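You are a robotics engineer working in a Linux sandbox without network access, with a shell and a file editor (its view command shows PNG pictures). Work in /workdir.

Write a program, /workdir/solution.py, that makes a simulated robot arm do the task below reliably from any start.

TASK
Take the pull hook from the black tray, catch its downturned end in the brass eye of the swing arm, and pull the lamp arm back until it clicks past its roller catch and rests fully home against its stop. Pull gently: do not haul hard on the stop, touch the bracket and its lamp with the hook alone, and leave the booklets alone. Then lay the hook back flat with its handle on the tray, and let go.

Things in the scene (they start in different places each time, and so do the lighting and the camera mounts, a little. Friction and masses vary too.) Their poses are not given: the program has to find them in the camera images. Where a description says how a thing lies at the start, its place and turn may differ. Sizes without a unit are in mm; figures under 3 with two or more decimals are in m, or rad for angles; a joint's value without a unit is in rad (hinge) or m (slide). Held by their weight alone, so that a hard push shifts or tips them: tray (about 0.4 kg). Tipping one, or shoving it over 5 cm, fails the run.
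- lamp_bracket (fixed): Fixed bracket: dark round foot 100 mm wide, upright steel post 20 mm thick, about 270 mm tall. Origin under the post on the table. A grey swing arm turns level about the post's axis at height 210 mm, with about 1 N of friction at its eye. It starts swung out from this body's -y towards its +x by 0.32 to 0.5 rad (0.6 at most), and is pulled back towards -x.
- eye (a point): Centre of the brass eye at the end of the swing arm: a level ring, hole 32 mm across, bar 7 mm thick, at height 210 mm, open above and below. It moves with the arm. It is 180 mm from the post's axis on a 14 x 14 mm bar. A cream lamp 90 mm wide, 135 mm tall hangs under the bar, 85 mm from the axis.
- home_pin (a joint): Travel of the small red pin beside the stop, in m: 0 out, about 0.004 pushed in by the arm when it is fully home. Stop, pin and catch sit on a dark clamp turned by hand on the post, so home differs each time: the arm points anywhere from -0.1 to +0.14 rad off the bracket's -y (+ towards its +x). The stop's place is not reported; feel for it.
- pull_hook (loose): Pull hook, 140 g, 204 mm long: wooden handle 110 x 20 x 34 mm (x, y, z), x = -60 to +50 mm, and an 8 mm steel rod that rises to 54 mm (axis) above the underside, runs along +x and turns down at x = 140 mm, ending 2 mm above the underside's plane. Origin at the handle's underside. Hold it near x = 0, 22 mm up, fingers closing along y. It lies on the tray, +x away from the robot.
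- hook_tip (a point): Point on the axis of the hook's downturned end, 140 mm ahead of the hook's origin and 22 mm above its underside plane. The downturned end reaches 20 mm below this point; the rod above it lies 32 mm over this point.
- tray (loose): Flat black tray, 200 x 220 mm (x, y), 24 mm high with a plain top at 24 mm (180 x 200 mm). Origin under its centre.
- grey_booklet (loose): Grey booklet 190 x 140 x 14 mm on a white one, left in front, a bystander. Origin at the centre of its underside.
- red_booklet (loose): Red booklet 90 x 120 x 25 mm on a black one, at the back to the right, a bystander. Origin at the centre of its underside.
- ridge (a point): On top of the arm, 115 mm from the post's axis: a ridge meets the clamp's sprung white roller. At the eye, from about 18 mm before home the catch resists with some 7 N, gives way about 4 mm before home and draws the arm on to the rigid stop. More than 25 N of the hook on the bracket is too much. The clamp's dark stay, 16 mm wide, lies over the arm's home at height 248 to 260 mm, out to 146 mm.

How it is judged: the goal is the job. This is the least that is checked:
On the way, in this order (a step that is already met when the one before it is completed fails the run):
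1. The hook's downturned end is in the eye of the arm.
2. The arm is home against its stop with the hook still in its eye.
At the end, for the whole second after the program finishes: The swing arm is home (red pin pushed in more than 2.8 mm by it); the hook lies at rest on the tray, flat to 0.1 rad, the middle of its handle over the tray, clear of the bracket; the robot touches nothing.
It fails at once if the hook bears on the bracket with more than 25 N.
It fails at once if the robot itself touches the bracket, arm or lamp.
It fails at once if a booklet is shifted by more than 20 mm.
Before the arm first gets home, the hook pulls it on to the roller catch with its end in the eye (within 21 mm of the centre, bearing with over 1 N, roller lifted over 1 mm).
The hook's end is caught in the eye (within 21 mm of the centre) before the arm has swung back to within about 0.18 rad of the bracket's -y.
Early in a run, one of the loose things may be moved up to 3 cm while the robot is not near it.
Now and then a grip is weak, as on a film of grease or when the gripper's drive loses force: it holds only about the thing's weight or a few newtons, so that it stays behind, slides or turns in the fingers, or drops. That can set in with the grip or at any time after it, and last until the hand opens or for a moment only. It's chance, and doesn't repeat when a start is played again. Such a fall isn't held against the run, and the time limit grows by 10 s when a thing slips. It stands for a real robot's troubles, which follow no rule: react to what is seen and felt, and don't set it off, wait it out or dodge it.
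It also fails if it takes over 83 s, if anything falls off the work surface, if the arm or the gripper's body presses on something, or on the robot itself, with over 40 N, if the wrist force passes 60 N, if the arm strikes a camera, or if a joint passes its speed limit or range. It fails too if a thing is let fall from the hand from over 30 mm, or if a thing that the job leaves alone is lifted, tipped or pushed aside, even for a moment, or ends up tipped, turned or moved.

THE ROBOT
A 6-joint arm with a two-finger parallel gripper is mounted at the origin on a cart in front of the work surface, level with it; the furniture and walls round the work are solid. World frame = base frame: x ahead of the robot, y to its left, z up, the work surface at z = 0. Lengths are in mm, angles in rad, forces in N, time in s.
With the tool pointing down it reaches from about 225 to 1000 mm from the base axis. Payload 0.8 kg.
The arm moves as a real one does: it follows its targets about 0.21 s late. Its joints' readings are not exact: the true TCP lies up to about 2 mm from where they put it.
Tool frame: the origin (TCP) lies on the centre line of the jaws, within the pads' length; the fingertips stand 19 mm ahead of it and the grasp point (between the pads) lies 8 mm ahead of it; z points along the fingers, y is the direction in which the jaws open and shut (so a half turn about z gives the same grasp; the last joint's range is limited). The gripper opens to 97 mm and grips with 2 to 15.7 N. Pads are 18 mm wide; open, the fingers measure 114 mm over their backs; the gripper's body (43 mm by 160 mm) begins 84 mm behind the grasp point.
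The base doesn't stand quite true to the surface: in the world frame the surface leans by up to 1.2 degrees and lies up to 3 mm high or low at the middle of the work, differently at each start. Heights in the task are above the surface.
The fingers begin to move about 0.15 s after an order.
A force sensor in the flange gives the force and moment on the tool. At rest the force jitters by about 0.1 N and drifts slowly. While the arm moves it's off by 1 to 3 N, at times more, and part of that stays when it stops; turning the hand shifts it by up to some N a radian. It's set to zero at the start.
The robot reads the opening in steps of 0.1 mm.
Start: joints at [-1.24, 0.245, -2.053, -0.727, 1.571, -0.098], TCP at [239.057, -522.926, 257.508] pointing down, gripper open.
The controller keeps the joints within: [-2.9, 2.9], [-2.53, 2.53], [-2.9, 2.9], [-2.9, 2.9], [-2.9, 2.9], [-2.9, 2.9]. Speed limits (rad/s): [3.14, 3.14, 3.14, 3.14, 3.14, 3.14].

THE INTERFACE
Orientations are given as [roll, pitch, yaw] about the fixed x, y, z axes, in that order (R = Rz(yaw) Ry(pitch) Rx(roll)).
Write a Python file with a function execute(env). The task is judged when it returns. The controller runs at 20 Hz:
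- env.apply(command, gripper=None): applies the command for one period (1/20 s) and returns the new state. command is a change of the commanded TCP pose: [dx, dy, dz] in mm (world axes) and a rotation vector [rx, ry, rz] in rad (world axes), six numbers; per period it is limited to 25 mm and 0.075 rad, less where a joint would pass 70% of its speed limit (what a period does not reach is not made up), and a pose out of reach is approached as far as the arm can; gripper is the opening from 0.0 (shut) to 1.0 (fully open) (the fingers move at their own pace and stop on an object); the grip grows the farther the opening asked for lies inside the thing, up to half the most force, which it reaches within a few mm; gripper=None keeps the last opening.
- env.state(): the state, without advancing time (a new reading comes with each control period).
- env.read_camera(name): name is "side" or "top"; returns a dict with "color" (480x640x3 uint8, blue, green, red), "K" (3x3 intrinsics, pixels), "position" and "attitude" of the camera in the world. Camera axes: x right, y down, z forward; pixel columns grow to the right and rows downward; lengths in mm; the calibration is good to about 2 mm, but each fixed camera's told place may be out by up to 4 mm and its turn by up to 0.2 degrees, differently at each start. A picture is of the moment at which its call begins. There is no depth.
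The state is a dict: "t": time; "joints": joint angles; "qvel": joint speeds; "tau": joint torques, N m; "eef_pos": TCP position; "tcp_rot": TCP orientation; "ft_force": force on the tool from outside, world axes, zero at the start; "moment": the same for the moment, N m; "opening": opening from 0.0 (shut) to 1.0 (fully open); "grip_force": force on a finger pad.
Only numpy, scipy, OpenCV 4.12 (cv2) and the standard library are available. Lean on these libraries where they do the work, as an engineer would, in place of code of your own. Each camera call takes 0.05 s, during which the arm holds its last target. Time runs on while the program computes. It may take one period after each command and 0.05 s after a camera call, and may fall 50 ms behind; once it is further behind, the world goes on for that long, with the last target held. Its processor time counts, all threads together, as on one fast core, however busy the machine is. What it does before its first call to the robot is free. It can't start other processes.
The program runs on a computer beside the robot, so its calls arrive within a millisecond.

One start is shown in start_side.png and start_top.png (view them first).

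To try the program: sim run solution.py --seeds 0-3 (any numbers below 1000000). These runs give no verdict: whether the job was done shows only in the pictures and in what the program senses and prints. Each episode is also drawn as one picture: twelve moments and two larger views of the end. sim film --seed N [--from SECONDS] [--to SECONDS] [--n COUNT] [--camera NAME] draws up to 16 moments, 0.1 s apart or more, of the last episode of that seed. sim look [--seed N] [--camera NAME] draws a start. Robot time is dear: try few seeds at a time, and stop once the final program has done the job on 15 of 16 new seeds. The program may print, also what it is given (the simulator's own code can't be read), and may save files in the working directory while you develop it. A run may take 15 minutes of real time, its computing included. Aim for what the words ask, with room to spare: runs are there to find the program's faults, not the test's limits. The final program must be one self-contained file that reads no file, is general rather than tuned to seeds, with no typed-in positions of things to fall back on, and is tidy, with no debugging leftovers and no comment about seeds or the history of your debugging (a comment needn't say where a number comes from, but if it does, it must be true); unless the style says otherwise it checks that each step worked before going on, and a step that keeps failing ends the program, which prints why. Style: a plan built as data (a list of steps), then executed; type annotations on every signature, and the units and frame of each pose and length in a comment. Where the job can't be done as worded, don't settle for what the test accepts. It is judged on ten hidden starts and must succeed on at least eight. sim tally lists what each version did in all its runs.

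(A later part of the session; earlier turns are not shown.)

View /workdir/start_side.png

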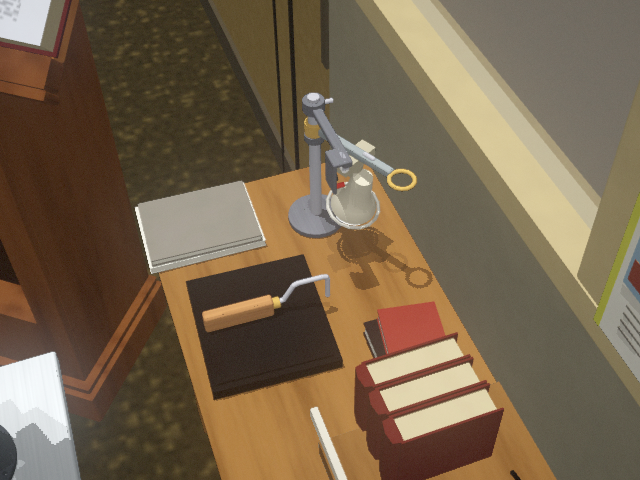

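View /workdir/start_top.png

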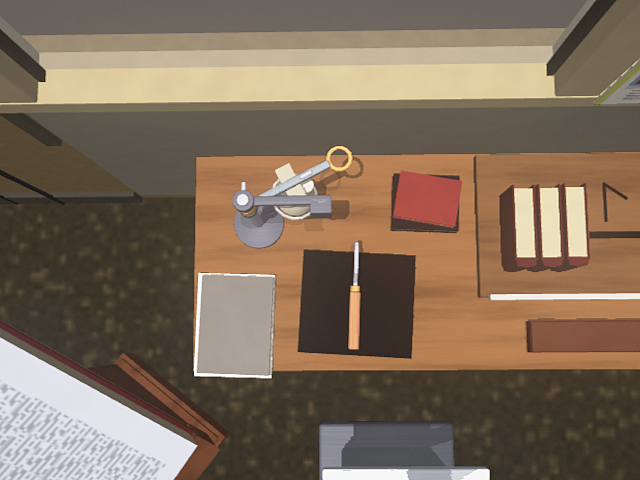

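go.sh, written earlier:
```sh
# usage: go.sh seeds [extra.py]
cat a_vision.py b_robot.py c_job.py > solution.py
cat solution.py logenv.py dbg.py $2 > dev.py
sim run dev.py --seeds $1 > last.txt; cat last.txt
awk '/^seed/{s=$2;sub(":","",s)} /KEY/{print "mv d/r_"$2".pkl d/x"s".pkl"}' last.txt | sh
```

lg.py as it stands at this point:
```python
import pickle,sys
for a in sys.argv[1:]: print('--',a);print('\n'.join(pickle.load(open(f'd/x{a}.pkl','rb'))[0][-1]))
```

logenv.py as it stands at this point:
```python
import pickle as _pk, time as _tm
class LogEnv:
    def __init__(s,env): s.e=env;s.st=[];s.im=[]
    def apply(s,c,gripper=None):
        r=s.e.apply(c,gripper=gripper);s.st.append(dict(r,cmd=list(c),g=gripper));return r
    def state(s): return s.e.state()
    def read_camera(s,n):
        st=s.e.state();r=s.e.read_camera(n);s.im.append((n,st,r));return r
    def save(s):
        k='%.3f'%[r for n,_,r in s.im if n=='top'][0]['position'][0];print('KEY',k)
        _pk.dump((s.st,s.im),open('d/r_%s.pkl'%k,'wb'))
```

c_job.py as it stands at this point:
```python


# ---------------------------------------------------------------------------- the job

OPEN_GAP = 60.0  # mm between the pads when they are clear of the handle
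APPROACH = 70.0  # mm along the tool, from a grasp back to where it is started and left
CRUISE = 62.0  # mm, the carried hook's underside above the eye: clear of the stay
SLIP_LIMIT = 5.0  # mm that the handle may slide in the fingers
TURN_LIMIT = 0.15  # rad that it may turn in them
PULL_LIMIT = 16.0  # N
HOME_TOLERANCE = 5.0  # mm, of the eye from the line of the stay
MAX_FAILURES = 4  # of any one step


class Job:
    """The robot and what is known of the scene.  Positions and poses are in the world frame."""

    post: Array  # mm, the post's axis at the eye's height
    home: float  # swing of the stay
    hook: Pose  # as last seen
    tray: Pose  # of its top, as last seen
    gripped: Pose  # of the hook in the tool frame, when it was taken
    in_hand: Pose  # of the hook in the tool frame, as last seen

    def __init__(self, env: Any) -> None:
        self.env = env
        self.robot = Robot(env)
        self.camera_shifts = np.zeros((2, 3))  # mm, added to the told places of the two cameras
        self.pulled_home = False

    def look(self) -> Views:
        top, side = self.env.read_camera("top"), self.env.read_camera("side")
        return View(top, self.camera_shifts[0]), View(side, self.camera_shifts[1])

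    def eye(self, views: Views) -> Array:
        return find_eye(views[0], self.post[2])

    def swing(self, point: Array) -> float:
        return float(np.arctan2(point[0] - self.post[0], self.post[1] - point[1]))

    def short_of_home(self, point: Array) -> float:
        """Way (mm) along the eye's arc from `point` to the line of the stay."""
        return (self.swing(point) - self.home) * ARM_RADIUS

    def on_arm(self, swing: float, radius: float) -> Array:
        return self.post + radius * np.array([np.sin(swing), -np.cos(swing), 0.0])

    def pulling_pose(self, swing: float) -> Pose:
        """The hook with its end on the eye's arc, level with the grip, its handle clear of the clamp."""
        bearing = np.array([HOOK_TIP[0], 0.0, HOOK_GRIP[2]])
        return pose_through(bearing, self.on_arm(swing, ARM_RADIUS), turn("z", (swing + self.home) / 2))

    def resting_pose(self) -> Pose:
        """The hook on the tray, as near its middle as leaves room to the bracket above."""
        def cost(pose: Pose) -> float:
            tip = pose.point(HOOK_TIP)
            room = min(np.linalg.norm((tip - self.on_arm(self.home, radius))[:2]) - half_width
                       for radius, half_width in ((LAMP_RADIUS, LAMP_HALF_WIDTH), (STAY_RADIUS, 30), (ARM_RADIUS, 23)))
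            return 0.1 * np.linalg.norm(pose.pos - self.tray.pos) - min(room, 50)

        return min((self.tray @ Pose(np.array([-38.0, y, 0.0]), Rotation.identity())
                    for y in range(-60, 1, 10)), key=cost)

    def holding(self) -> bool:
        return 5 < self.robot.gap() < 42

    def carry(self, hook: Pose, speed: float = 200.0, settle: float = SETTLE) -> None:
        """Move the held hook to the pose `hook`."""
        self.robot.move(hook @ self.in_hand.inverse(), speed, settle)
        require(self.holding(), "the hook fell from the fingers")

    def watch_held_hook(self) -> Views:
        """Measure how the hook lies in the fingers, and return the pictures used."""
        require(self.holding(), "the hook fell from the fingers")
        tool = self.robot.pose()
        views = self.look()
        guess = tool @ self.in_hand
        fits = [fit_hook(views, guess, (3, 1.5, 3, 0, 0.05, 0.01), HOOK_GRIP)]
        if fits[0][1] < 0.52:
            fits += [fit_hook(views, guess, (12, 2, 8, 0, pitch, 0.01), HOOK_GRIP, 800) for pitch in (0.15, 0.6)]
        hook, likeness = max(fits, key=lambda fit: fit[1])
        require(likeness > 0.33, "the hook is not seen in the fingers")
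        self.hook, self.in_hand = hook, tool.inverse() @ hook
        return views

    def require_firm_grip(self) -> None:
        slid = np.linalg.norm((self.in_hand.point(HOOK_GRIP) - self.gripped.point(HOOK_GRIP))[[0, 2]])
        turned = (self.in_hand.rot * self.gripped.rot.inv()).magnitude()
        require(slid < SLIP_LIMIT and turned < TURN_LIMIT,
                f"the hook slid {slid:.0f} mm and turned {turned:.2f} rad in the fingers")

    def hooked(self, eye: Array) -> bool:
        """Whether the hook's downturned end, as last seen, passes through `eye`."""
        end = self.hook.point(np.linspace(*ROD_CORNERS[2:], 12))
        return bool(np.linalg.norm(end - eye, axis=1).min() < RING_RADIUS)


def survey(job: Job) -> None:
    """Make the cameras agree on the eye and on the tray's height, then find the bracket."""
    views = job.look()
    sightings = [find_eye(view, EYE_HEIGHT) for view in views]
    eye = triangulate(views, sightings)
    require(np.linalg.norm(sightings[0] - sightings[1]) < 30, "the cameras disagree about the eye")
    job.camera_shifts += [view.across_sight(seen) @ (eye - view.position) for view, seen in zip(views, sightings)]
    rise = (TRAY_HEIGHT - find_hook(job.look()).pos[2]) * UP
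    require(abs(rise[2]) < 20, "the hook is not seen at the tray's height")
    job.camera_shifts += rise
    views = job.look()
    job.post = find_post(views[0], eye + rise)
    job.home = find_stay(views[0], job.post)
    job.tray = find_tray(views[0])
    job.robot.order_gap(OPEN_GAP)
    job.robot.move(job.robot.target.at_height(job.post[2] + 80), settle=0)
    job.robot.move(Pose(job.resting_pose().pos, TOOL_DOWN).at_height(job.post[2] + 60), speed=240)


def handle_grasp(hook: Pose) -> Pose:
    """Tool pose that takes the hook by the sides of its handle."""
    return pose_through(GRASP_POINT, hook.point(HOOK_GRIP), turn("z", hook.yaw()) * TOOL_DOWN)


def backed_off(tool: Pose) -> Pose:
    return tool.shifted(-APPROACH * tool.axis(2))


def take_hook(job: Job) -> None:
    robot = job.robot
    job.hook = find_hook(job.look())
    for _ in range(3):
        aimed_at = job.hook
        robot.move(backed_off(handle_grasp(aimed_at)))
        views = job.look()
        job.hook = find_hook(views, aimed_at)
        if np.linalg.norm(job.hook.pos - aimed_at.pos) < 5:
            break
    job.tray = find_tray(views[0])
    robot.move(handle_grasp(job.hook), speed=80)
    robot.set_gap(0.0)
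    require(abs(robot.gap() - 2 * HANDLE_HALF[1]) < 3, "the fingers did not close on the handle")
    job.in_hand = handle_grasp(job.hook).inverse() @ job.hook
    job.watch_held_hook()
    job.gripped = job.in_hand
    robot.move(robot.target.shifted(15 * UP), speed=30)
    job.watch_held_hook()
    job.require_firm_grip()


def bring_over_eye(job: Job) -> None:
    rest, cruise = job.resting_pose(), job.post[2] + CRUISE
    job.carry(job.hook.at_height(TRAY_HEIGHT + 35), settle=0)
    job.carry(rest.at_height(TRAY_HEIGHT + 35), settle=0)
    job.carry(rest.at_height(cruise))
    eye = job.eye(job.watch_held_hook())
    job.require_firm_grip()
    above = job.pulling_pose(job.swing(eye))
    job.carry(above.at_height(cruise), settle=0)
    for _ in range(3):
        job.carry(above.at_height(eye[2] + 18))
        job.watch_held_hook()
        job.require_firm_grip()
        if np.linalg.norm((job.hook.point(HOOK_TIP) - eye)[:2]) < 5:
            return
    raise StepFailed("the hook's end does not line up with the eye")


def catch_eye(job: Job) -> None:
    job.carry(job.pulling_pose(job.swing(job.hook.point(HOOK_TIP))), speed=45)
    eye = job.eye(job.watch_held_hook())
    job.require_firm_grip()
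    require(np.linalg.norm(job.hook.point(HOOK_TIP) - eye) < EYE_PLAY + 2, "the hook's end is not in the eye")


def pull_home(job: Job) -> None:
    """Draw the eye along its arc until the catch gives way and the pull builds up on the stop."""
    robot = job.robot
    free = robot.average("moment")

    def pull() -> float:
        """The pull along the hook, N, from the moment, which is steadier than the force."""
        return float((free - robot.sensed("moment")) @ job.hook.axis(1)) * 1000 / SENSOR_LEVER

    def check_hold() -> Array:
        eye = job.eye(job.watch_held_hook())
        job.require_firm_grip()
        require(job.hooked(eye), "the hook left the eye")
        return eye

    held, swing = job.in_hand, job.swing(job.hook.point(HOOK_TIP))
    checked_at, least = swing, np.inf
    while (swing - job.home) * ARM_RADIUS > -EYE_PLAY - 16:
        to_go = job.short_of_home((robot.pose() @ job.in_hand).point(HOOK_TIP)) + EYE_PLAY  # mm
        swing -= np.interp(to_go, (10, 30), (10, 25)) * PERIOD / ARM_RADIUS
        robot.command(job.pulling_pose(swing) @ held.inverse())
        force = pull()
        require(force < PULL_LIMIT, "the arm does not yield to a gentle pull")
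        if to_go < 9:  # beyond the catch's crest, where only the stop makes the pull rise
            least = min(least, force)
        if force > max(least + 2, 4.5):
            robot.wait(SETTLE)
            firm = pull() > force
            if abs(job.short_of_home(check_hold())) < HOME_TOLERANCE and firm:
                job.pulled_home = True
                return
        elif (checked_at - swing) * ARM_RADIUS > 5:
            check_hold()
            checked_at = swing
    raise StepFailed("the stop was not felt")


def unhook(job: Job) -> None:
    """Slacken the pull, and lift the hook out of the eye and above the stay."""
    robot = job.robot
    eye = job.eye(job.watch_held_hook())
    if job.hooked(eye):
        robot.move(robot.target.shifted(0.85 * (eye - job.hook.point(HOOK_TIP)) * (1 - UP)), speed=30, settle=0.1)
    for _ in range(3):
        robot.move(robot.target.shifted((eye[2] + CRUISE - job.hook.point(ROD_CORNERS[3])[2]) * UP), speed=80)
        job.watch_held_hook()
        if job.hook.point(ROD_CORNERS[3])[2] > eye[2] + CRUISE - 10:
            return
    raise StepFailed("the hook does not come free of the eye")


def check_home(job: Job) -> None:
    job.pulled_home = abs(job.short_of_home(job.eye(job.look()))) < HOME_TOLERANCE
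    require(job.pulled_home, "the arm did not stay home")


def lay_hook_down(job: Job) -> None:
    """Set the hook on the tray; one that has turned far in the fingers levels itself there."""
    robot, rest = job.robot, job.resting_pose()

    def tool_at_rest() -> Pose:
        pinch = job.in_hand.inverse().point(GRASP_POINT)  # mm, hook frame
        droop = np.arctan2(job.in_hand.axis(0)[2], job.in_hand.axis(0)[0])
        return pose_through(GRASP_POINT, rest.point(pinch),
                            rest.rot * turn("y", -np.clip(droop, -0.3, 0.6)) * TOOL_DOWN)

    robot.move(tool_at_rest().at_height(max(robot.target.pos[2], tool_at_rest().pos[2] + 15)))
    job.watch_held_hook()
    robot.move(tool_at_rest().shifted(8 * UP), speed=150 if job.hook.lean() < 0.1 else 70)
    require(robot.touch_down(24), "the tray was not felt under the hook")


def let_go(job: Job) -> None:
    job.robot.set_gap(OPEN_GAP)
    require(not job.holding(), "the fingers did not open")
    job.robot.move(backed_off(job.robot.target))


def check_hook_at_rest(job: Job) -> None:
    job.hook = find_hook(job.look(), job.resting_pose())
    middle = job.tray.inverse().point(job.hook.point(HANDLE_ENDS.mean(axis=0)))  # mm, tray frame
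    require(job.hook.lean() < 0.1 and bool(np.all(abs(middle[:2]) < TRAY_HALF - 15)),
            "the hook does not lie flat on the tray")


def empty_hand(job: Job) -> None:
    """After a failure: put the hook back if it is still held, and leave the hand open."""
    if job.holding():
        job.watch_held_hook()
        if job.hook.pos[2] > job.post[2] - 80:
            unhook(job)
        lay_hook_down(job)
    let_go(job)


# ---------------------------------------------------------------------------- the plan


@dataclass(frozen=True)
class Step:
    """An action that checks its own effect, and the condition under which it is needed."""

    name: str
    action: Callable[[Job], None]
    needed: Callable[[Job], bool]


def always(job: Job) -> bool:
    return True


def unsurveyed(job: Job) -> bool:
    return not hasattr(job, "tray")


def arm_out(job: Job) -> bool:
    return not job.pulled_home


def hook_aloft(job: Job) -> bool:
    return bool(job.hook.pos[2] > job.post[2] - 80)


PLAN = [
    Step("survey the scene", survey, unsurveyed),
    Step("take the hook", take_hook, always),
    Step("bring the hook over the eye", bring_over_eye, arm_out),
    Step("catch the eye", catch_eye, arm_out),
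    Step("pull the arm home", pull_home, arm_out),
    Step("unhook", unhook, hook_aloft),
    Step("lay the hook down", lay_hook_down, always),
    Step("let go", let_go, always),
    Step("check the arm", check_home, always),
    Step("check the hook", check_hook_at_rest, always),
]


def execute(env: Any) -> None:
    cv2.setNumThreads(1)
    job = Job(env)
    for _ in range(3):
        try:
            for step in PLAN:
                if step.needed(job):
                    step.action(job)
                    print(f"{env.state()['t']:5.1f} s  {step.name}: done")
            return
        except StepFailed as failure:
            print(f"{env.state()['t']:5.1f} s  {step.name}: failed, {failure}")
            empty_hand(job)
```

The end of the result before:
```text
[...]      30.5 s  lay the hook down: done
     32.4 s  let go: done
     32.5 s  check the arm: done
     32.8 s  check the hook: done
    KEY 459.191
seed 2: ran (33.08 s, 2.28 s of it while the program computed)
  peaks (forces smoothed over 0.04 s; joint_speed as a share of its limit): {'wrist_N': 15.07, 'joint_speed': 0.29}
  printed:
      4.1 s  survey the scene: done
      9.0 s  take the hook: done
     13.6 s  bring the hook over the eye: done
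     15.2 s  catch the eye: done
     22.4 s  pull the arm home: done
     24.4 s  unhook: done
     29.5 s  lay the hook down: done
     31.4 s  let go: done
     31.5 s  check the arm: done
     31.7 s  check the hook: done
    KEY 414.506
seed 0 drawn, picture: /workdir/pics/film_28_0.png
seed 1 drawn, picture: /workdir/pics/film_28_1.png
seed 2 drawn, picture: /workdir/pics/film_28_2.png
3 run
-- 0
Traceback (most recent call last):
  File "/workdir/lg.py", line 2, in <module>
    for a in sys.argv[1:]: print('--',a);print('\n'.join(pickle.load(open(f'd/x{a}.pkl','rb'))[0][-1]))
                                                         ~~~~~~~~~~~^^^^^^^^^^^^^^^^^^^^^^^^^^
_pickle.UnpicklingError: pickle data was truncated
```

```bash
cd /workdir; ls -la d/x*; python3 lg.py 1 2; cat > fp.py <<'E'
import pickle,sys,cv2,numpy as np
out=[]
for a in sys.argv[1:]:
    st=pickle.load(open(f'd/x{a}.pkl','rb'))[0][:-1];im=np.full((240,1600,3),255,np.uint8);t=np.array([s['t'] for s in st]);k=1600/max(t[-1],35)
    for f in(0,5,10,15):cv2.line(im,(0,190-f*11),(1600,190-f*11),(200,200,200))
    for x in range(0,95,5):cv2.putText(im,str(x),(int(x*k),235),0,.4,0)
    for y,c in(([-s['moment'][1]/.18 for s in st],(0,0,255)),([s['ft_force'][2] for s in st],(255,0,0)),([s['grip_force'] for s in st],(0,150,0))):
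        cv2.polylines(im,[np.c_[t*k,190-np.array(y)*11].astype(np.int32)],False,c,1,cv2.LINE_AA)
    cv2.putText(im,a,(5,20),0,.7,0);out.append(im)
cv2.imwrite('o.png',np.vstack(out))
E
python3 fp.py 1 2
```

View /workdir/o.png

View /workdir/pics/film_28_0.png

```text
-rw-r--r-- 1 agent agent 67108864 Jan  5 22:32 d/x0.pkl
-rw-r--r-- 1 agent agent 61216183 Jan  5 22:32 d/x1.pkl
-rw-r--r-- 1 agent agent 55677656 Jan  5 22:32 d/x2.pkl
-rw-r--r-- 1 agent agent 22504365 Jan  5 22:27 d/x3.pkl
-- 1
find [472.16  40.9   18.27] [-0.03  0.02  0.07]
   [0.37 0.79 0.8 ]
find [471.87  41.1   23.69] [-0.03  0.01  0.07]
   [0.36 0.36 0.72 0.72]
find [472.53  41.74  22.69] [-0.02 -0.    0.07]
   [0.66 0.36 0.66 0.66]
8.03 lik [0.6] slid [0. 0. 0.] turn [0. 0. 0.] gf 7.8 tip-eye [ -67.28 -105.79 -163.67] short 67.0
9.03 lik [0.6] slid [-0.07 -0.09 -0.42] turn [-0.    0.01  0.  ] gf 7.8 tip-eye [ -68.03 -105.99 -148.3 ] short 67.0
11.48 lik [0.61] slid [-0.24 -0.18 -2.99] turn [-0.    0.02  0.01] gf 7.8 tip-eye [ -82.84 -142.25   86.53] short 67.0
13.62 lik [0.47 0.47 0.47] slid [ 1.6  -0.59 -1.52] turn [-0.    0.01  0.  ] gf 7.8 tip-eye [ 1.44  2.46 38.77] short 67.0
15.12 lik [0.47 0.47 0.47] slid [ 1.41  1.21 -3.36] turn [ 0.   -0.   -0.01] gf 7.8 tip-eye [1.28 3.1  4.48] short 67.0
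15.82 lik [0.47 0.47 0.47] slid [ 1.27 -0.53 -0.25] turn [-0.    0.01 -0.  ] gf 7.8 tip-eye [0.11 0.11 1.7 ] short 67.0
16.36 lik [0.47 0.47 0.47] slid [ 0.71 -0.44 -1.74] turn [-0.    0.01 -0.  ] gf 7.8 tip-eye [-6.   -2.41  1.88] short 67.0
16.92 lik [0.49 0.49 0.49] slid [ 0.8  -0.95 -1.46] turn [-0.    0.02  0.  ] gf 7.8 tip-eye [-11.96  -3.77   3.26] short 67.0
17.48 lik [0.48 0.48 0.48] slid [ 0.88 -1.52 -0.01] turn [-0.    0.02  0.01] gf 7.8 tip-eye [-12.68  -3.81   2.89] short 61.7
18.02 lik [0.5 0.5 0.5] slid [ 0.62 -0.82 -1.98] turn [-0.    0.02  0.  ] gf 7.8 tip-eye [-13.03  -2.64   4.25] short 55.0
18.53 lik [0.51 0.51 0.51] slid [-0.1  -1.03 -1.07] turn [-0.    0.02  0.  ] gf 7.8 tip-eye [-12.94  -3.07   3.75] short 49.1
19.05 lik [0.51 0.51 0.51] slid [ 0.58 -1.59 -0.48] turn [-0.    0.02  0.01] gf 7.8 tip-eye [-12.11  -2.37   2.5 ] short 43.8
19.35 lik [0.52] slid [ 0.25 -2.08  0.14] turn [-0.    0.02  0.01] gf 7.8 tip-eye [-13.32  -2.56   2.79] short 39.7
19.65 lik [0.53] slid [ 0.17 -1.86 -0.47] turn [-0.    0.02  0.01] gf 7.8 tip-eye [-13.15  -1.16   3.42] short 34.4
20.00 lik [0.54] slid [ 0.26  0.06 -2.57] turn [-0.    0.01 -0.  ] gf 7.8 tip-eye [-12.85  -0.91   3.56] short 28.4
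20.35 lik [0.55] slid [-0.38  0.99 -3.85] turn [ 0.   -0.   -0.01] gf 7.8 tip-eye [-13.32  -0.36   3.14] short 22.3
20.80 lik [0.56] slid [ 0.32  0.83 -4.39] turn [ 0.   -0.   -0.01] gf 7.8 tip-eye [-13.05   0.19   4.77] short 17.3
21.30 lik [0.57] slid [ 0.36  0.59 -3.22] turn [ 0.   -0.03 -0.01] gf 7.9 tip-eye [-13.01   0.15   2.77] short 14.3
21.90 lik [0.57] slid [ 0.94  0.92 -3.37] turn [ 0.   -0.03 -0.01] gf 7.9 tip-eye [-12.54   0.89   2.67] short 8.3
22.55 lik [0.57] slid [ 1.06  0.99 -3.57] turn [ 0.   -0.02 -0.01] gf 7.9 tip-eye [-12.29   1.54   1.02] short 1.3
23.00 lik [0.57] slid [ 0.17  1.18 -4.14] turn [ 0.   -0.05 -0.02] gf 7.8 tip-eye [-13.4    2.27  -2.41] short -0.6
23.50 lik [0.57] slid [ 0.78  1.43 -3.77] turn [ 0.   -0.06 -0.02] gf 7.8 tip-eye [-13.39   2.34  -2.59] short -0.6
23.60 lik [0.57] slid [ 0.76  1.39 -3.67] turn [ 0.   -0.06 -0.02] gf 7.8 tip-eye [-13.4    2.26  -2.51] short -0.6
25.65 lik [0.59] slid [ 1.46  1.14 -3.84] turn [ 0.   -0.05 -0.01] gf 7.8 tip-eye [-3.38  0.46 79.8 ] short -0.6
27.00 lik [0.63] slid [ 0.4   1.33 -3.47] turn [-0.   -0.04 -0.01] gf 7.8 tip-eye [ -16.   -125.13   89.33] short -0.6
find [460.14  31.59  21.81] [-0.03 -0.01 -0.09]
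   [0.69 0.44 0.42 0.7  0.7 ]
-- 2
find [442.51  77.72  27.5 ] [ 0.02 -0.02  0.13]
   [0.84 0.84]
find [442.55  77.87  23.9 ] [ 0.02 -0.02  0.13]
   [0.71 0.71]
find [442.07  78.22  22.89] [ 0.02 -0.02  0.13]
   [0.68 0.68 0.68]
8.03 lik [0.61] slid [0. 0. 0.] turn [0. 0. 0.] gf 7.8 tip-eye [-116.76  -67.71 -163.36] short 62.4
9.03 lik [0.6] slid [-0.23 -0.33  0.68] turn [ 0. -0.  0.] gf 7.8 tip-eye [-117.62  -67.35 -149.96] short 62.4
11.43 lik [0.66] slid [ 0.24 -0.41  0.81] turn [0. 0. 0.] gf 7.8 tip-eye [-122.96  -66.25   83.89] short 62.4
13.57 lik [0.47 0.47 0.47] slid [-0.43  2.26 -2.46] turn [-0.   -0.03 -0.02] gf 7.8 tip-eye [-0.96 -0.7  41.12] short 63.3
15.18 lik [0.49 0.49 0.49] slid [-0.82  0.63 -0.56] turn [-0.   -0.01 -0.01] gf 7.8 tip-eye [-0.2  -1.1   3.89] short 62.4
15.89 lik [0.47 0.47 0.47] slid [-0.97  2.84 -2.27] turn [-0.   -0.04 -0.03] gf 7.8 tip-eye [-3.93 -1.16 -4.22] short 62.4
16.45 lik [0.49 0.49 0.49] slid [-1.09  2.82 -2.67] turn [-0.   -0.03 -0.03] gf 7.8 tip-eye [-7.47 -3.44  2.61] short 62.4
17.02 lik [0.5 0.5 0.5] slid [-0.86  2.59 -3.28] turn [-0.   -0.03 -0.03] gf 7.8 tip-eye [-10.52  -3.86   2.93] short 58.9
17.58 lik [0.51 0.51 0.51] slid [-1.51  2.45 -3.26] turn [-0.   -0.02 -0.03] gf 7.8 tip-eye [-11.3   -3.47   4.21] short 52.6
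18.09 lik [0.51 0.51 0.51] slid [-1.7   1.81 -2.62] turn [-0.   -0.03 -0.02] gf 7.8 tip-eye [-11.67  -3.9    2.89] short 47.5
18.62 lik [0.52 0.52 0.52] slid [-2.17  1.17 -1.44] turn [-0.   -0.01 -0.02] gf 7.8 tip-eye [-11.97  -3.21   3.84] short 42.1
18.93 lik [0.52] slid [-2.25  0.38 -0.96] turn [ 0.   -0.   -0.01] gf 7.8 tip-eye [-11.98  -3.37   4.63] short 37.0
19.23 lik [0.52] slid [-1.38  0.95 -2.12] turn [-0.   -0.02 -0.01] gf 7.8 tip-eye [-11.8   -2.57   3.23] short 32.9
19.57 lik [0.54] slid [-1.43  1.52 -2.9 ] turn [-0.   -0.02 -0.02] gf 7.8 tip-eye [-11.69  -1.58   3.89] short 26.6
19.98 lik [0.55] slid [-0.73  1.31 -2.91] turn [-0.   -0.01 -0.02] gf 7.8 tip-eye [-10.6   -1.28   5.74] short 19.5
20.43 lik [0.56] slid [-0.18  1.06 -2.65] turn [-0.   -0.03 -0.02] gf 7.8 tip-eye [-10.68  -0.89   3.6 ] short 15.6
20.93 lik [0.58] slid [-0.24  0.01 -0.88] turn [-0.   -0.04 -0.01] gf 7.8 tip-eye [-10.85  -0.33   3.38] short 11.5
21.52 lik [0.59] slid [ 0.03  0.24 -0.59] turn [-0.   -0.03 -0.01] gf 7.8 tip-eye [-11.08  -0.39   2.92] short 5.5
22.38 lik [0.6] slid [ 0.03  0.22 -0.82] turn [-0.   -0.03 -0.01] gf 7.8 tip-eye [-11.05  -1.06   1.75] short -1.5
22.48 lik [0.6] slid [ 0.02  0.2  -0.79] turn [-0.   -0.03 -0.01] gf 7.9 tip-eye [-11.07  -0.88   1.58] short -1.5
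24.43 lik [0.6] slid [-0.13  0.68 -0.45] turn [-0.   -0.05 -0.01] gf 7.8 tip-eye [-3.84  1.06 76.69] short -1.5
25.62 lik [0.66] slid [0.29 0.19 0.5 ] turn [-0.   -0.03 -0.  ] gf 7.8 tip-eye [-59.88 -51.9   85.11] short -1.5
find [435.43  93.62  23.6 ] [ 0.02 -0.01  0.05]
   [0.7 0.7 0.7]
```

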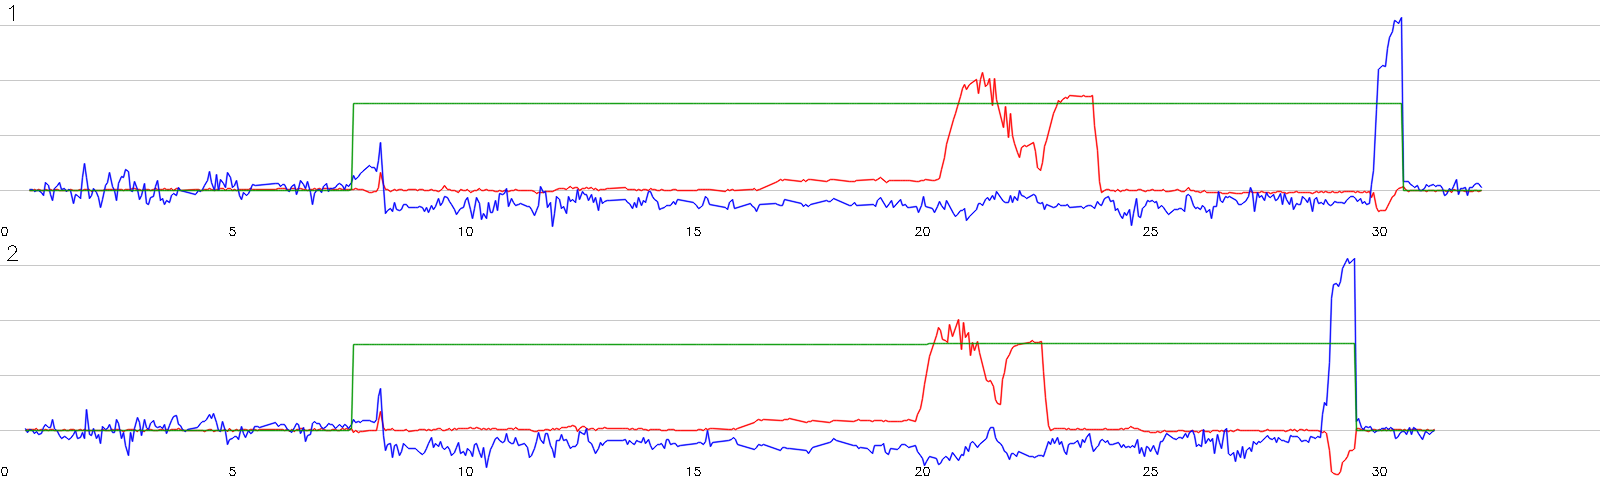

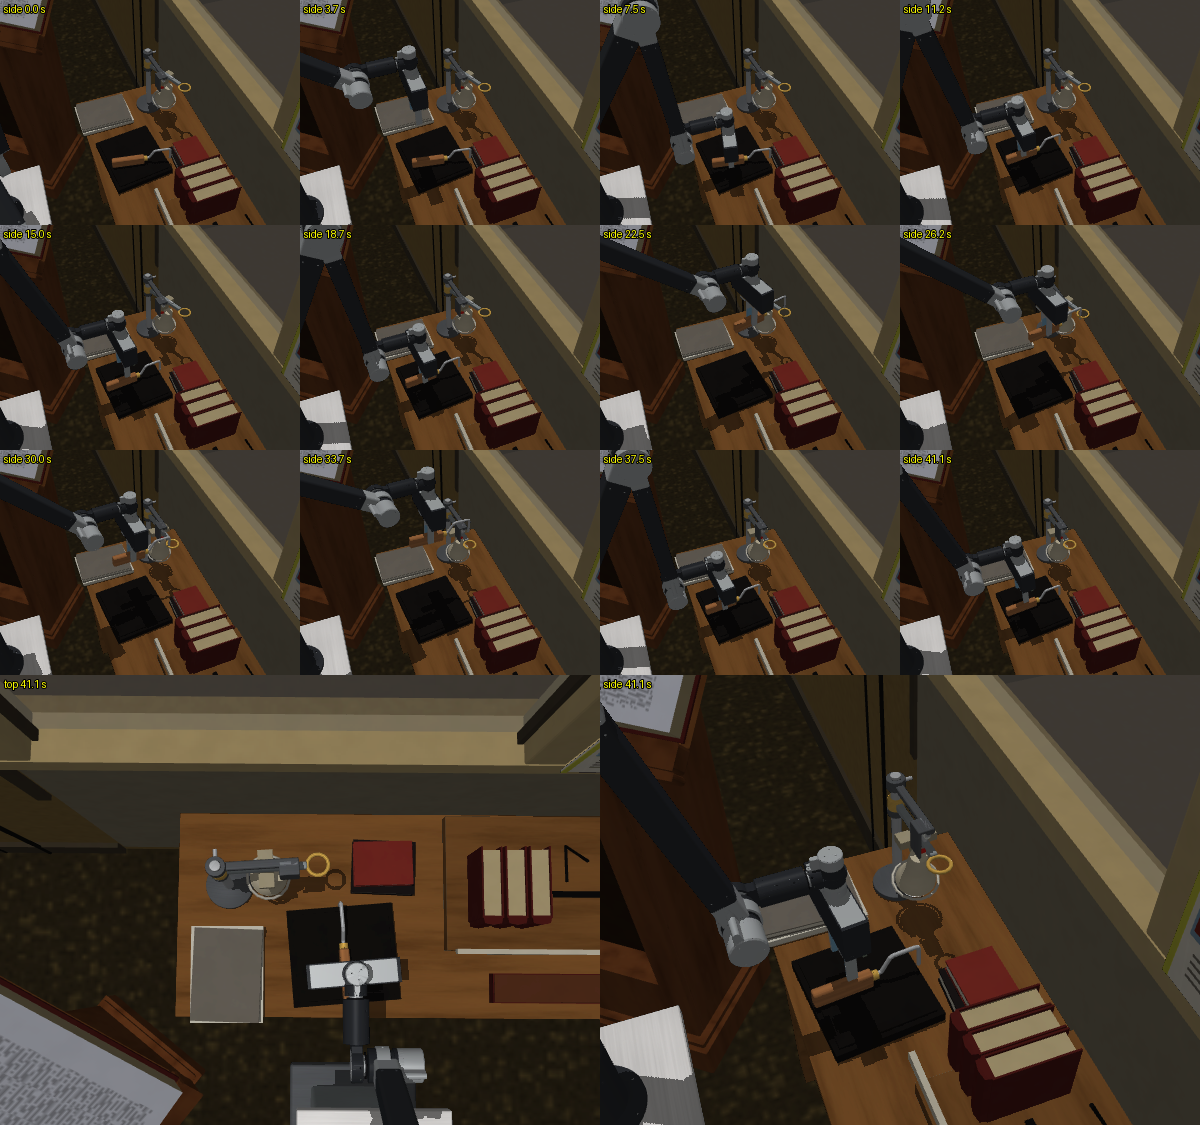

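```bash
cd /workdir; python3 - <<'E'
import pickle,numpy as np
np.set_printoptions(suppress=True,precision=2,linewidth=200)
st=pickle.load(open('d/x1.pkl','rb'))[0][:-1];z=256.74
for s in st:
    z+=s['cmd'][2]
    if 28.7<s['t']<31:print('%.2f %.2f'%(s['t'],z),s['eef_pos'],s['ft_force'],s['moment'])
s=open('logenv.py').read()
s=s.replace("_pk.dump((s.st,s.im),","_pk.dump((s.st,[(n,st,dict(r,color=cv2.imencode('.png',r['color'])[1])) for n,st,r in (s.im[:30]+s.im[30:][-80:])]),")
open('logenv.py','w').write(s)
s=open('c_job.py').read()
s=s.replace("0, 0.05, 0.01)","0, 0.05, 0)").replace("0, pitch, 0.01)","0, pitch, 0)").replace("fits[0][1] < 0.52","fits[0][1] < 0.44")
s=s.replace("job.in_hand = handle_grasp(job.hook).inverse() @ job.hook","job.in_hand = pose_through(HOOK_GRIP, GRASP_POINT, TOOL_DOWN)")
open('c_job.py','w').write(s)
E
cat > drop.py <<'E'

class _Done(Exception):pass
_ap=LogEnv.apply
def _apply(s,c,gripper=None):
    key=int(s.im[0][2]['position'][0])
    T={433:10.9,459:13.2,414:18.,406:12.2}.get(key,16.5)
    if s.e.state()['t']>T:
        for i in range(40): _ap(s,np.zeros(6),gripper=22/97 if i<14 else 0.)
        raise _Done
    return _ap(s,c,gripper)
LogEnv.apply=_apply
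_e2=execute
def execute(e):
    try:_e2(e)
    except _Done: pass
E
sh go.sh 0-4 drop.py | grep -v done; cat > fin.py <<'E'
import pickle,sys,cv2,numpy as np
out=[]
for a in sys.argv[1:]:
    im=pickle.load(open(f'd/x{a}.pkl','rb'))[1]
    t,s=[cv2.imdecode(i[2]['color'],1) for i in im[-2:]]
    out.append(np.vstack([t[110:390,170:470],s[70:420,160:460]]))
n=min(len(out),8)
while len(out)%n:out.append(out[0]*0)
o=np.vstack([np.hstack(out[i:i+n]) for i in range(0,len(out),n)]);k=min(2,2200/o.shape[1])
cv2.imwrite('o.png',cv2.resize(o,None,fx=k,fy=k,interpolation=cv2.INTER_CUBIC))
E
python3 fin.py 0 1 2 3 4; python3 lg.py 2 4
```

View /workdir/o.png

```text
28.75 58.17 [461.99  26.45  63.77] [ 1.84  4.88 -0.9 ] [0.02 0.04 0.08]
28.80 58.17 [461.96  26.45  62.23] [ 2.28  5.29 -0.69] [0.02 0.03 0.08]
28.85 58.17 [461.98  26.44  61.3 ] [ 2.01  5.18 -1.19] [0.03 0.04 0.11]
28.90 58.17 [462.01  26.45  60.72] [ 2.23  5.66 -1.13] [0.01 0.03 0.08]
28.95 58.17 [462.03  26.44  60.35] [ 2.18  5.69 -1.33] [0.03 0.05 0.11]
29.00 58.17 [462.03  26.44  60.08] [ 2.48  5.73 -0.86] [0.01 0.03 0.13]
29.05 58.17 [462.    26.45  59.86] [ 2.63  5.7  -1.29] [0.02 0.04 0.12]
29.10 58.17 [461.97  26.45  59.68] [ 2.4   5.85 -1.38] [0.02 0.03 0.12]
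29.15 58.17 [461.94  26.45  59.53] [ 2.68  5.96 -1.32] [0.01 0.03 0.1 ]
29.20 57.66 [461.9   26.45  59.4 ] [ 2.52  5.72 -1.03] [0.02 0.05 0.1 ]
29.25 57.15 [461.88  26.45  59.29] [ 2.32  5.79 -1.14] [0.03 0.04 0.09]
29.30 56.64 [461.88  26.45  59.11] [ 2.04  5.73 -1.17] [0.01 0.03 0.1 ]
29.35 56.13 [461.87  26.45  58.82] [ 2.03  5.32 -1.11] [0.02 0.04 0.09]
29.40 55.62 [461.84  26.46  58.42] [ 1.91  5.79 -1.25] [0.01 0.02 0.09]
29.45 55.11 [461.79  26.46  57.95] [ 2.19  5.32 -0.94] [0.02 0.02 0.08]
29.50 54.60 [461.76  26.46  57.44] [ 2.1   5.67 -0.79] [0.02 0.03 0.09]
29.55 54.08 [461.73  26.46  56.92] [ 2.44  5.62 -0.56] [0.03 0.02 0.1 ]
29.60 53.57 [461.7   26.47  56.4 ] [ 2.56  5.37 -0.59] [0.01 0.02 0.1 ]
29.65 53.06 [461.67  26.47  55.88] [ 2.14  5.1  -0.81] [0.01 0.04 0.12]
29.70 52.55 [461.65  26.47  55.36] [ 2.34  5.29 -1.06] [0.04 0.03 0.06]
29.75 52.04 [461.64  26.47  54.85] [ 2.05  4.98 -0.74] [0.02 0.05 0.11]
29.80 51.53 [461.62  26.47  54.34] [ 1.79  4.91 -1.23] [0.01 0.04 0.09]
29.85 51.02 [461.6   26.47  53.83] [ 2.29  5.04 -1.03] [0.03 0.03 0.11]
29.90 50.51 [461.59  26.47  53.31] [ 2.18  5.12 -1.28] [0.01 0.04 0.1 ]
29.95 50.00 [461.57  26.48  52.8 ] [ 2.4   5.3  -1.21] [0.03 0.02 0.11]
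30.00 49.49 [461.6   26.48  52.34] [2.1  5.35 0.54] [0.04 0.13 0.06]
30.05 48.98 [461.72  26.48  51.98] [1.78 5.18 1.77] [0.06 0.04 0.07]
30.10 48.47 [462.07  26.43  51.93] [-0.02  5.34  7.36] [-0.01  0.29  0.08]
30.15 51.93 [462.38  26.41  51.9 ] [-0.74  5.45 10.97] [-0.01  0.35  0.1 ]
30.20 51.93 [462.54  26.4   51.88] [-0.35  5.52 11.09] [-0.    0.34  0.11]
30.25 51.93 [462.53  26.41  51.88] [-0.32  5.66 11.31] [-0.02  0.33  0.1 ]
30.30 51.93 [462.53  26.4   51.88] [-0.14  5.6  11.26] [-0.    0.34  0.09]
30.35 51.93 [462.53  26.41  51.87] [ 0.25  5.57 12.84] [-0.02  0.27  0.08]
30.40 51.93 [462.53  26.4   51.87] [ 0.5   5.89 13.85] [-0.02  0.21  0.09]
30.45 51.93 [462.54  26.4   51.87] [ 0.87  5.81 14.41] [-0.01  0.11  0.08]
30.50 51.93 [462.54  26.4   51.86] [ 0.84  5.84 15.38] [-0.02  0.09  0.1 ]
30.55 51.93 [462.53  26.4   51.85] [ 1.32  5.85 15.31] [-0.02  0.    0.09]
30.60 51.93 [462.54  26.41  51.85] [ 1.6   5.91 15.12] [-0.02 -0.03  0.11]
30.65 51.93 [462.53  26.4   51.85] [ 1.72  5.78 15.67] [-0.02 -0.04  0.09]
30.70 51.93 [461.12  26.52  50.6 ] [2.94 5.68 0.75] [ 0.03 -0.06  0.11]
30.75 51.93 [461.01  26.51  50.51] [2.2  5.54 0.77] [ 0.03 -0.02  0.11]
30.80 51.93 [460.86  26.52  50.39] [2.17 5.21 0.82] [0.01 0.02 0.11]
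30.85 51.93 [460.72  26.52  50.27] [2.04 5.46 0.53] [0.03 0.   0.1 ]
30.90 51.93 [460.65  26.33  50.2 ] [2.2  5.07 0.41] [0.02 0.01 0.11]
30.95 51.93 [460.58  26.19  50.14] [2.41 5.2  0.2 ] [-0.01  0.    0.09]
seed 0: ran (14.44 s, 0.64 s of it while the program computed)
  peaks (forces smoothed over 0.04 s; joint_speed as a share of its limit): {'wrist_N': 3.99, 'joint_speed': 0.3}
  printed:
    KEY 433.433
seed 1: ran (16.79 s, 0.94 s of it while the program computed)
  peaks (forces smoothed over 0.04 s; joint_speed as a share of its limit): {'wrist_N': 3.49, 'joint_speed': 0.28}
  printed:
    KEY 459.191
seed 2: ran (21.81 s, 1.06 s of it while the program computed)
  peaks (forces smoothed over 0.04 s; joint_speed as a share of its limit): {'wrist_N': 3.87, 'joint_speed': 0.29}
  printed:
    KEY 414.506
seed 3: ran (15.79 s, 0.64 s of it while the program computed)
  peaks (forces smoothed over 0.04 s; joint_speed as a share of its limit): {'wrist_N': 3.44, 'joint_speed': 0.3}
  printed:
    KEY 406.023
seed 4: ran (20.36 s, 0.76 s of it while the program computed)
  peaks (forces smoothed over 0.04 s; joint_speed as a share of its limit): {'wrist_N': 3.75, 'joint_speed': 0.28}
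  printed:
    KEY 453.974
seed 0 drawn, picture: /workdir/pics/film_33_0.png
seed 1 drawn, picture: /workdir/pics/film_33_1.png
seed 2 drawn, picture: /workdir/pics/film_33_2.png
seed 3 drawn, picture: /workdir/pics/film_33_3.png
seed 4 drawn, picture: /workdir/pics/film_33_4.png
5 run
-- 2
find [442.51  77.72  27.5 ] [ 0.02 -0.02  0.13]
   [0.84 0.84]
find [442.55  77.87  23.9 ] [ 0.02 -0.02  0.13]
   [0.71 0.71]
find [442.06  78.29  22.78] [ 0.02 -0.02  0.13]
   [0.68 0.68 0.68]
8.03 lik [0.61] slid [0. 0. 0.] turn [0. 0. 0.] gf 7.8 tip-eye [-116.76  -67.66 -164.21] short 62.4
9.03 lik [0.6] slid [-0.32  0.    0.36] turn [0. 0. 0.] gf 7.8 tip-eye [-118.07  -67.08 -150.25] short 62.4
11.43 lik [0.65] slid [0.05 0.19 0.35] turn [0. 0. 0.] gf 7.8 tip-eye [-122.96  -66.63   83.61] short 62.4
13.38 lik [0.47] slid [-0.43  0.04 -0.02] turn [ 0.   -0.02  0.  ] gf 7.8 tip-eye [-0.79 -0.93 38.84] short 63.3
14.72 lik [0.44] slid [-0.42  0.3  -0.17] turn [ 0. -0.  0.] gf 7.8 tip-eye [ 0.14 -0.73  6.59] short 62.4
15.43 lik [0.43 0.43 0.43] slid [-0.77  0.17 -0.05] turn [ 0.   -0.01  0.  ] gf 7.8 tip-eye [-3.77 -0.67 -0.  ] short 62.0
15.78 lik [0.45] slid [-0.96  0.19 -0.2 ] turn [ 0.   -0.01  0.  ] gf 7.8 tip-eye [-6.16 -4.84  2.65] short 62.4
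16.13 lik [0.46] slid [-2.27  0.55  0.08] turn [0. 0. 0.] gf 7.8 tip-eye [-12.51  -5.5    3.73] short 60.2
16.48 lik [0.48] slid [-2.39  0.18 -0.26] turn [ 0. -0.  0.] gf 7.8 tip-eye [-12.85  -3.92   3.1 ] short 53.5
16.78 lik [0.49] slid [-1.36  0.03 -0.3 ] turn [ 0.   -0.01  0.  ] gf 7.8 tip-eye [-11.98  -3.99   2.44] short 48.5
17.08 lik [0.5] slid [-2.16  0.09 -0.17] turn [0. 0. 0.] gf 7.8 tip-eye [-12.64  -3.26   3.81] short 43.1
17.38 lik [0.5] slid [-0.92 -0.08 -0.28] turn [0.   0.01 0.  ] gf 7.8 tip-eye [-11.33  -2.92   4.13] short 38.0
17.68 lik [0.51] slid [-1.46 -0.17  0.09] turn [0. 0. 0.] gf 7.8 tip-eye [-11.8   -2.74   3.29] short 32.9
18.03 lik [0.51] slid [-1.78 -0.12 -0.23] turn [0. 0. 0.] gf 7.8 tip-eye [-11.99  -1.68   3.93] short 26.6
-- 4
find [465.39  59.18  26.57] [-0.02  0.01  0.18]
   [0.84 0.84]
find [465.49  59.1   24.19] [-0.01  0.01  0.18]
   [0.74 0.74]
find [465.67  59.53  23.31] [-0.01  0.    0.18]
   [0.66 0.66 0.66]
7.74 lik [0.57] slid [0. 0. 0.] turn [0. 0. 0.] gf 7.8 tip-eye [ -93.08  -81.29 -161.3 ] short 76.4
8.74 lik [0.57] slid [-0.13  0.09 -0.36] turn [-0. -0. -0.] gf 7.8 tip-eye [ -94.01  -81.44 -147.49] short 76.4
11.19 lik [0.64] slid [ 0.25  0.91 -1.36] turn [-0.  0. -0.] gf 7.8 tip-eye [-107.81 -116.78   84.17] short 75.5
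13.19 lik [0.53] slid [ 0.68 -0.28 -0.54] turn [-0.   -0.02 -0.  ] gf 7.8 tip-eye [ 0.54  1.28 37.93] short 75.5
14.49 lik [0.53] slid [ 0.05 -0.21 -0.9 ] turn [ 0.    0.01 -0.  ] gf 7.8 tip-eye [-0.19  1.85  7.91] short 75.5
14.99 lik [0.5] slid [ 0.35 -0.49  0.45] turn [ 0. -0. -0.] gf 7.8 tip-eye [-4.59 -0.68 -3.03] short 75.5
15.34 lik [0.51] slid [ 0.45 -0.29 -2.06] turn [-0.   -0.01 -0.  ] gf 7.8 tip-eye [-5.2  -3.82 -0.55] short 75.5
15.69 lik [0.52] slid [-0.22 -0.56 -0.6 ] turn [ 0.  0. -0.] gf 7.8 tip-eye [-10.58  -5.86   2.73] short 74.5
16.04 lik [0.52] slid [ 0.17 -0.61 -0.52] turn [-0. -0. -0.] gf 7.8 tip-eye [-10.49  -2.9    1.7 ] short 67.0
16.34 lik [0.54] slid [-0.09 -0.63 -0.56] turn [ 0.    0.01 -0.  ] gf 7.8 tip-eye [-11.06  -2.01   2.89] short 61.6
16.64 lik [0.54] slid [-0.14 -0.55 -0.88] turn [-0. -0. -0.] gf 7.8 tip-eye [-10.98  -2.18   1.9 ] short 56.6
```

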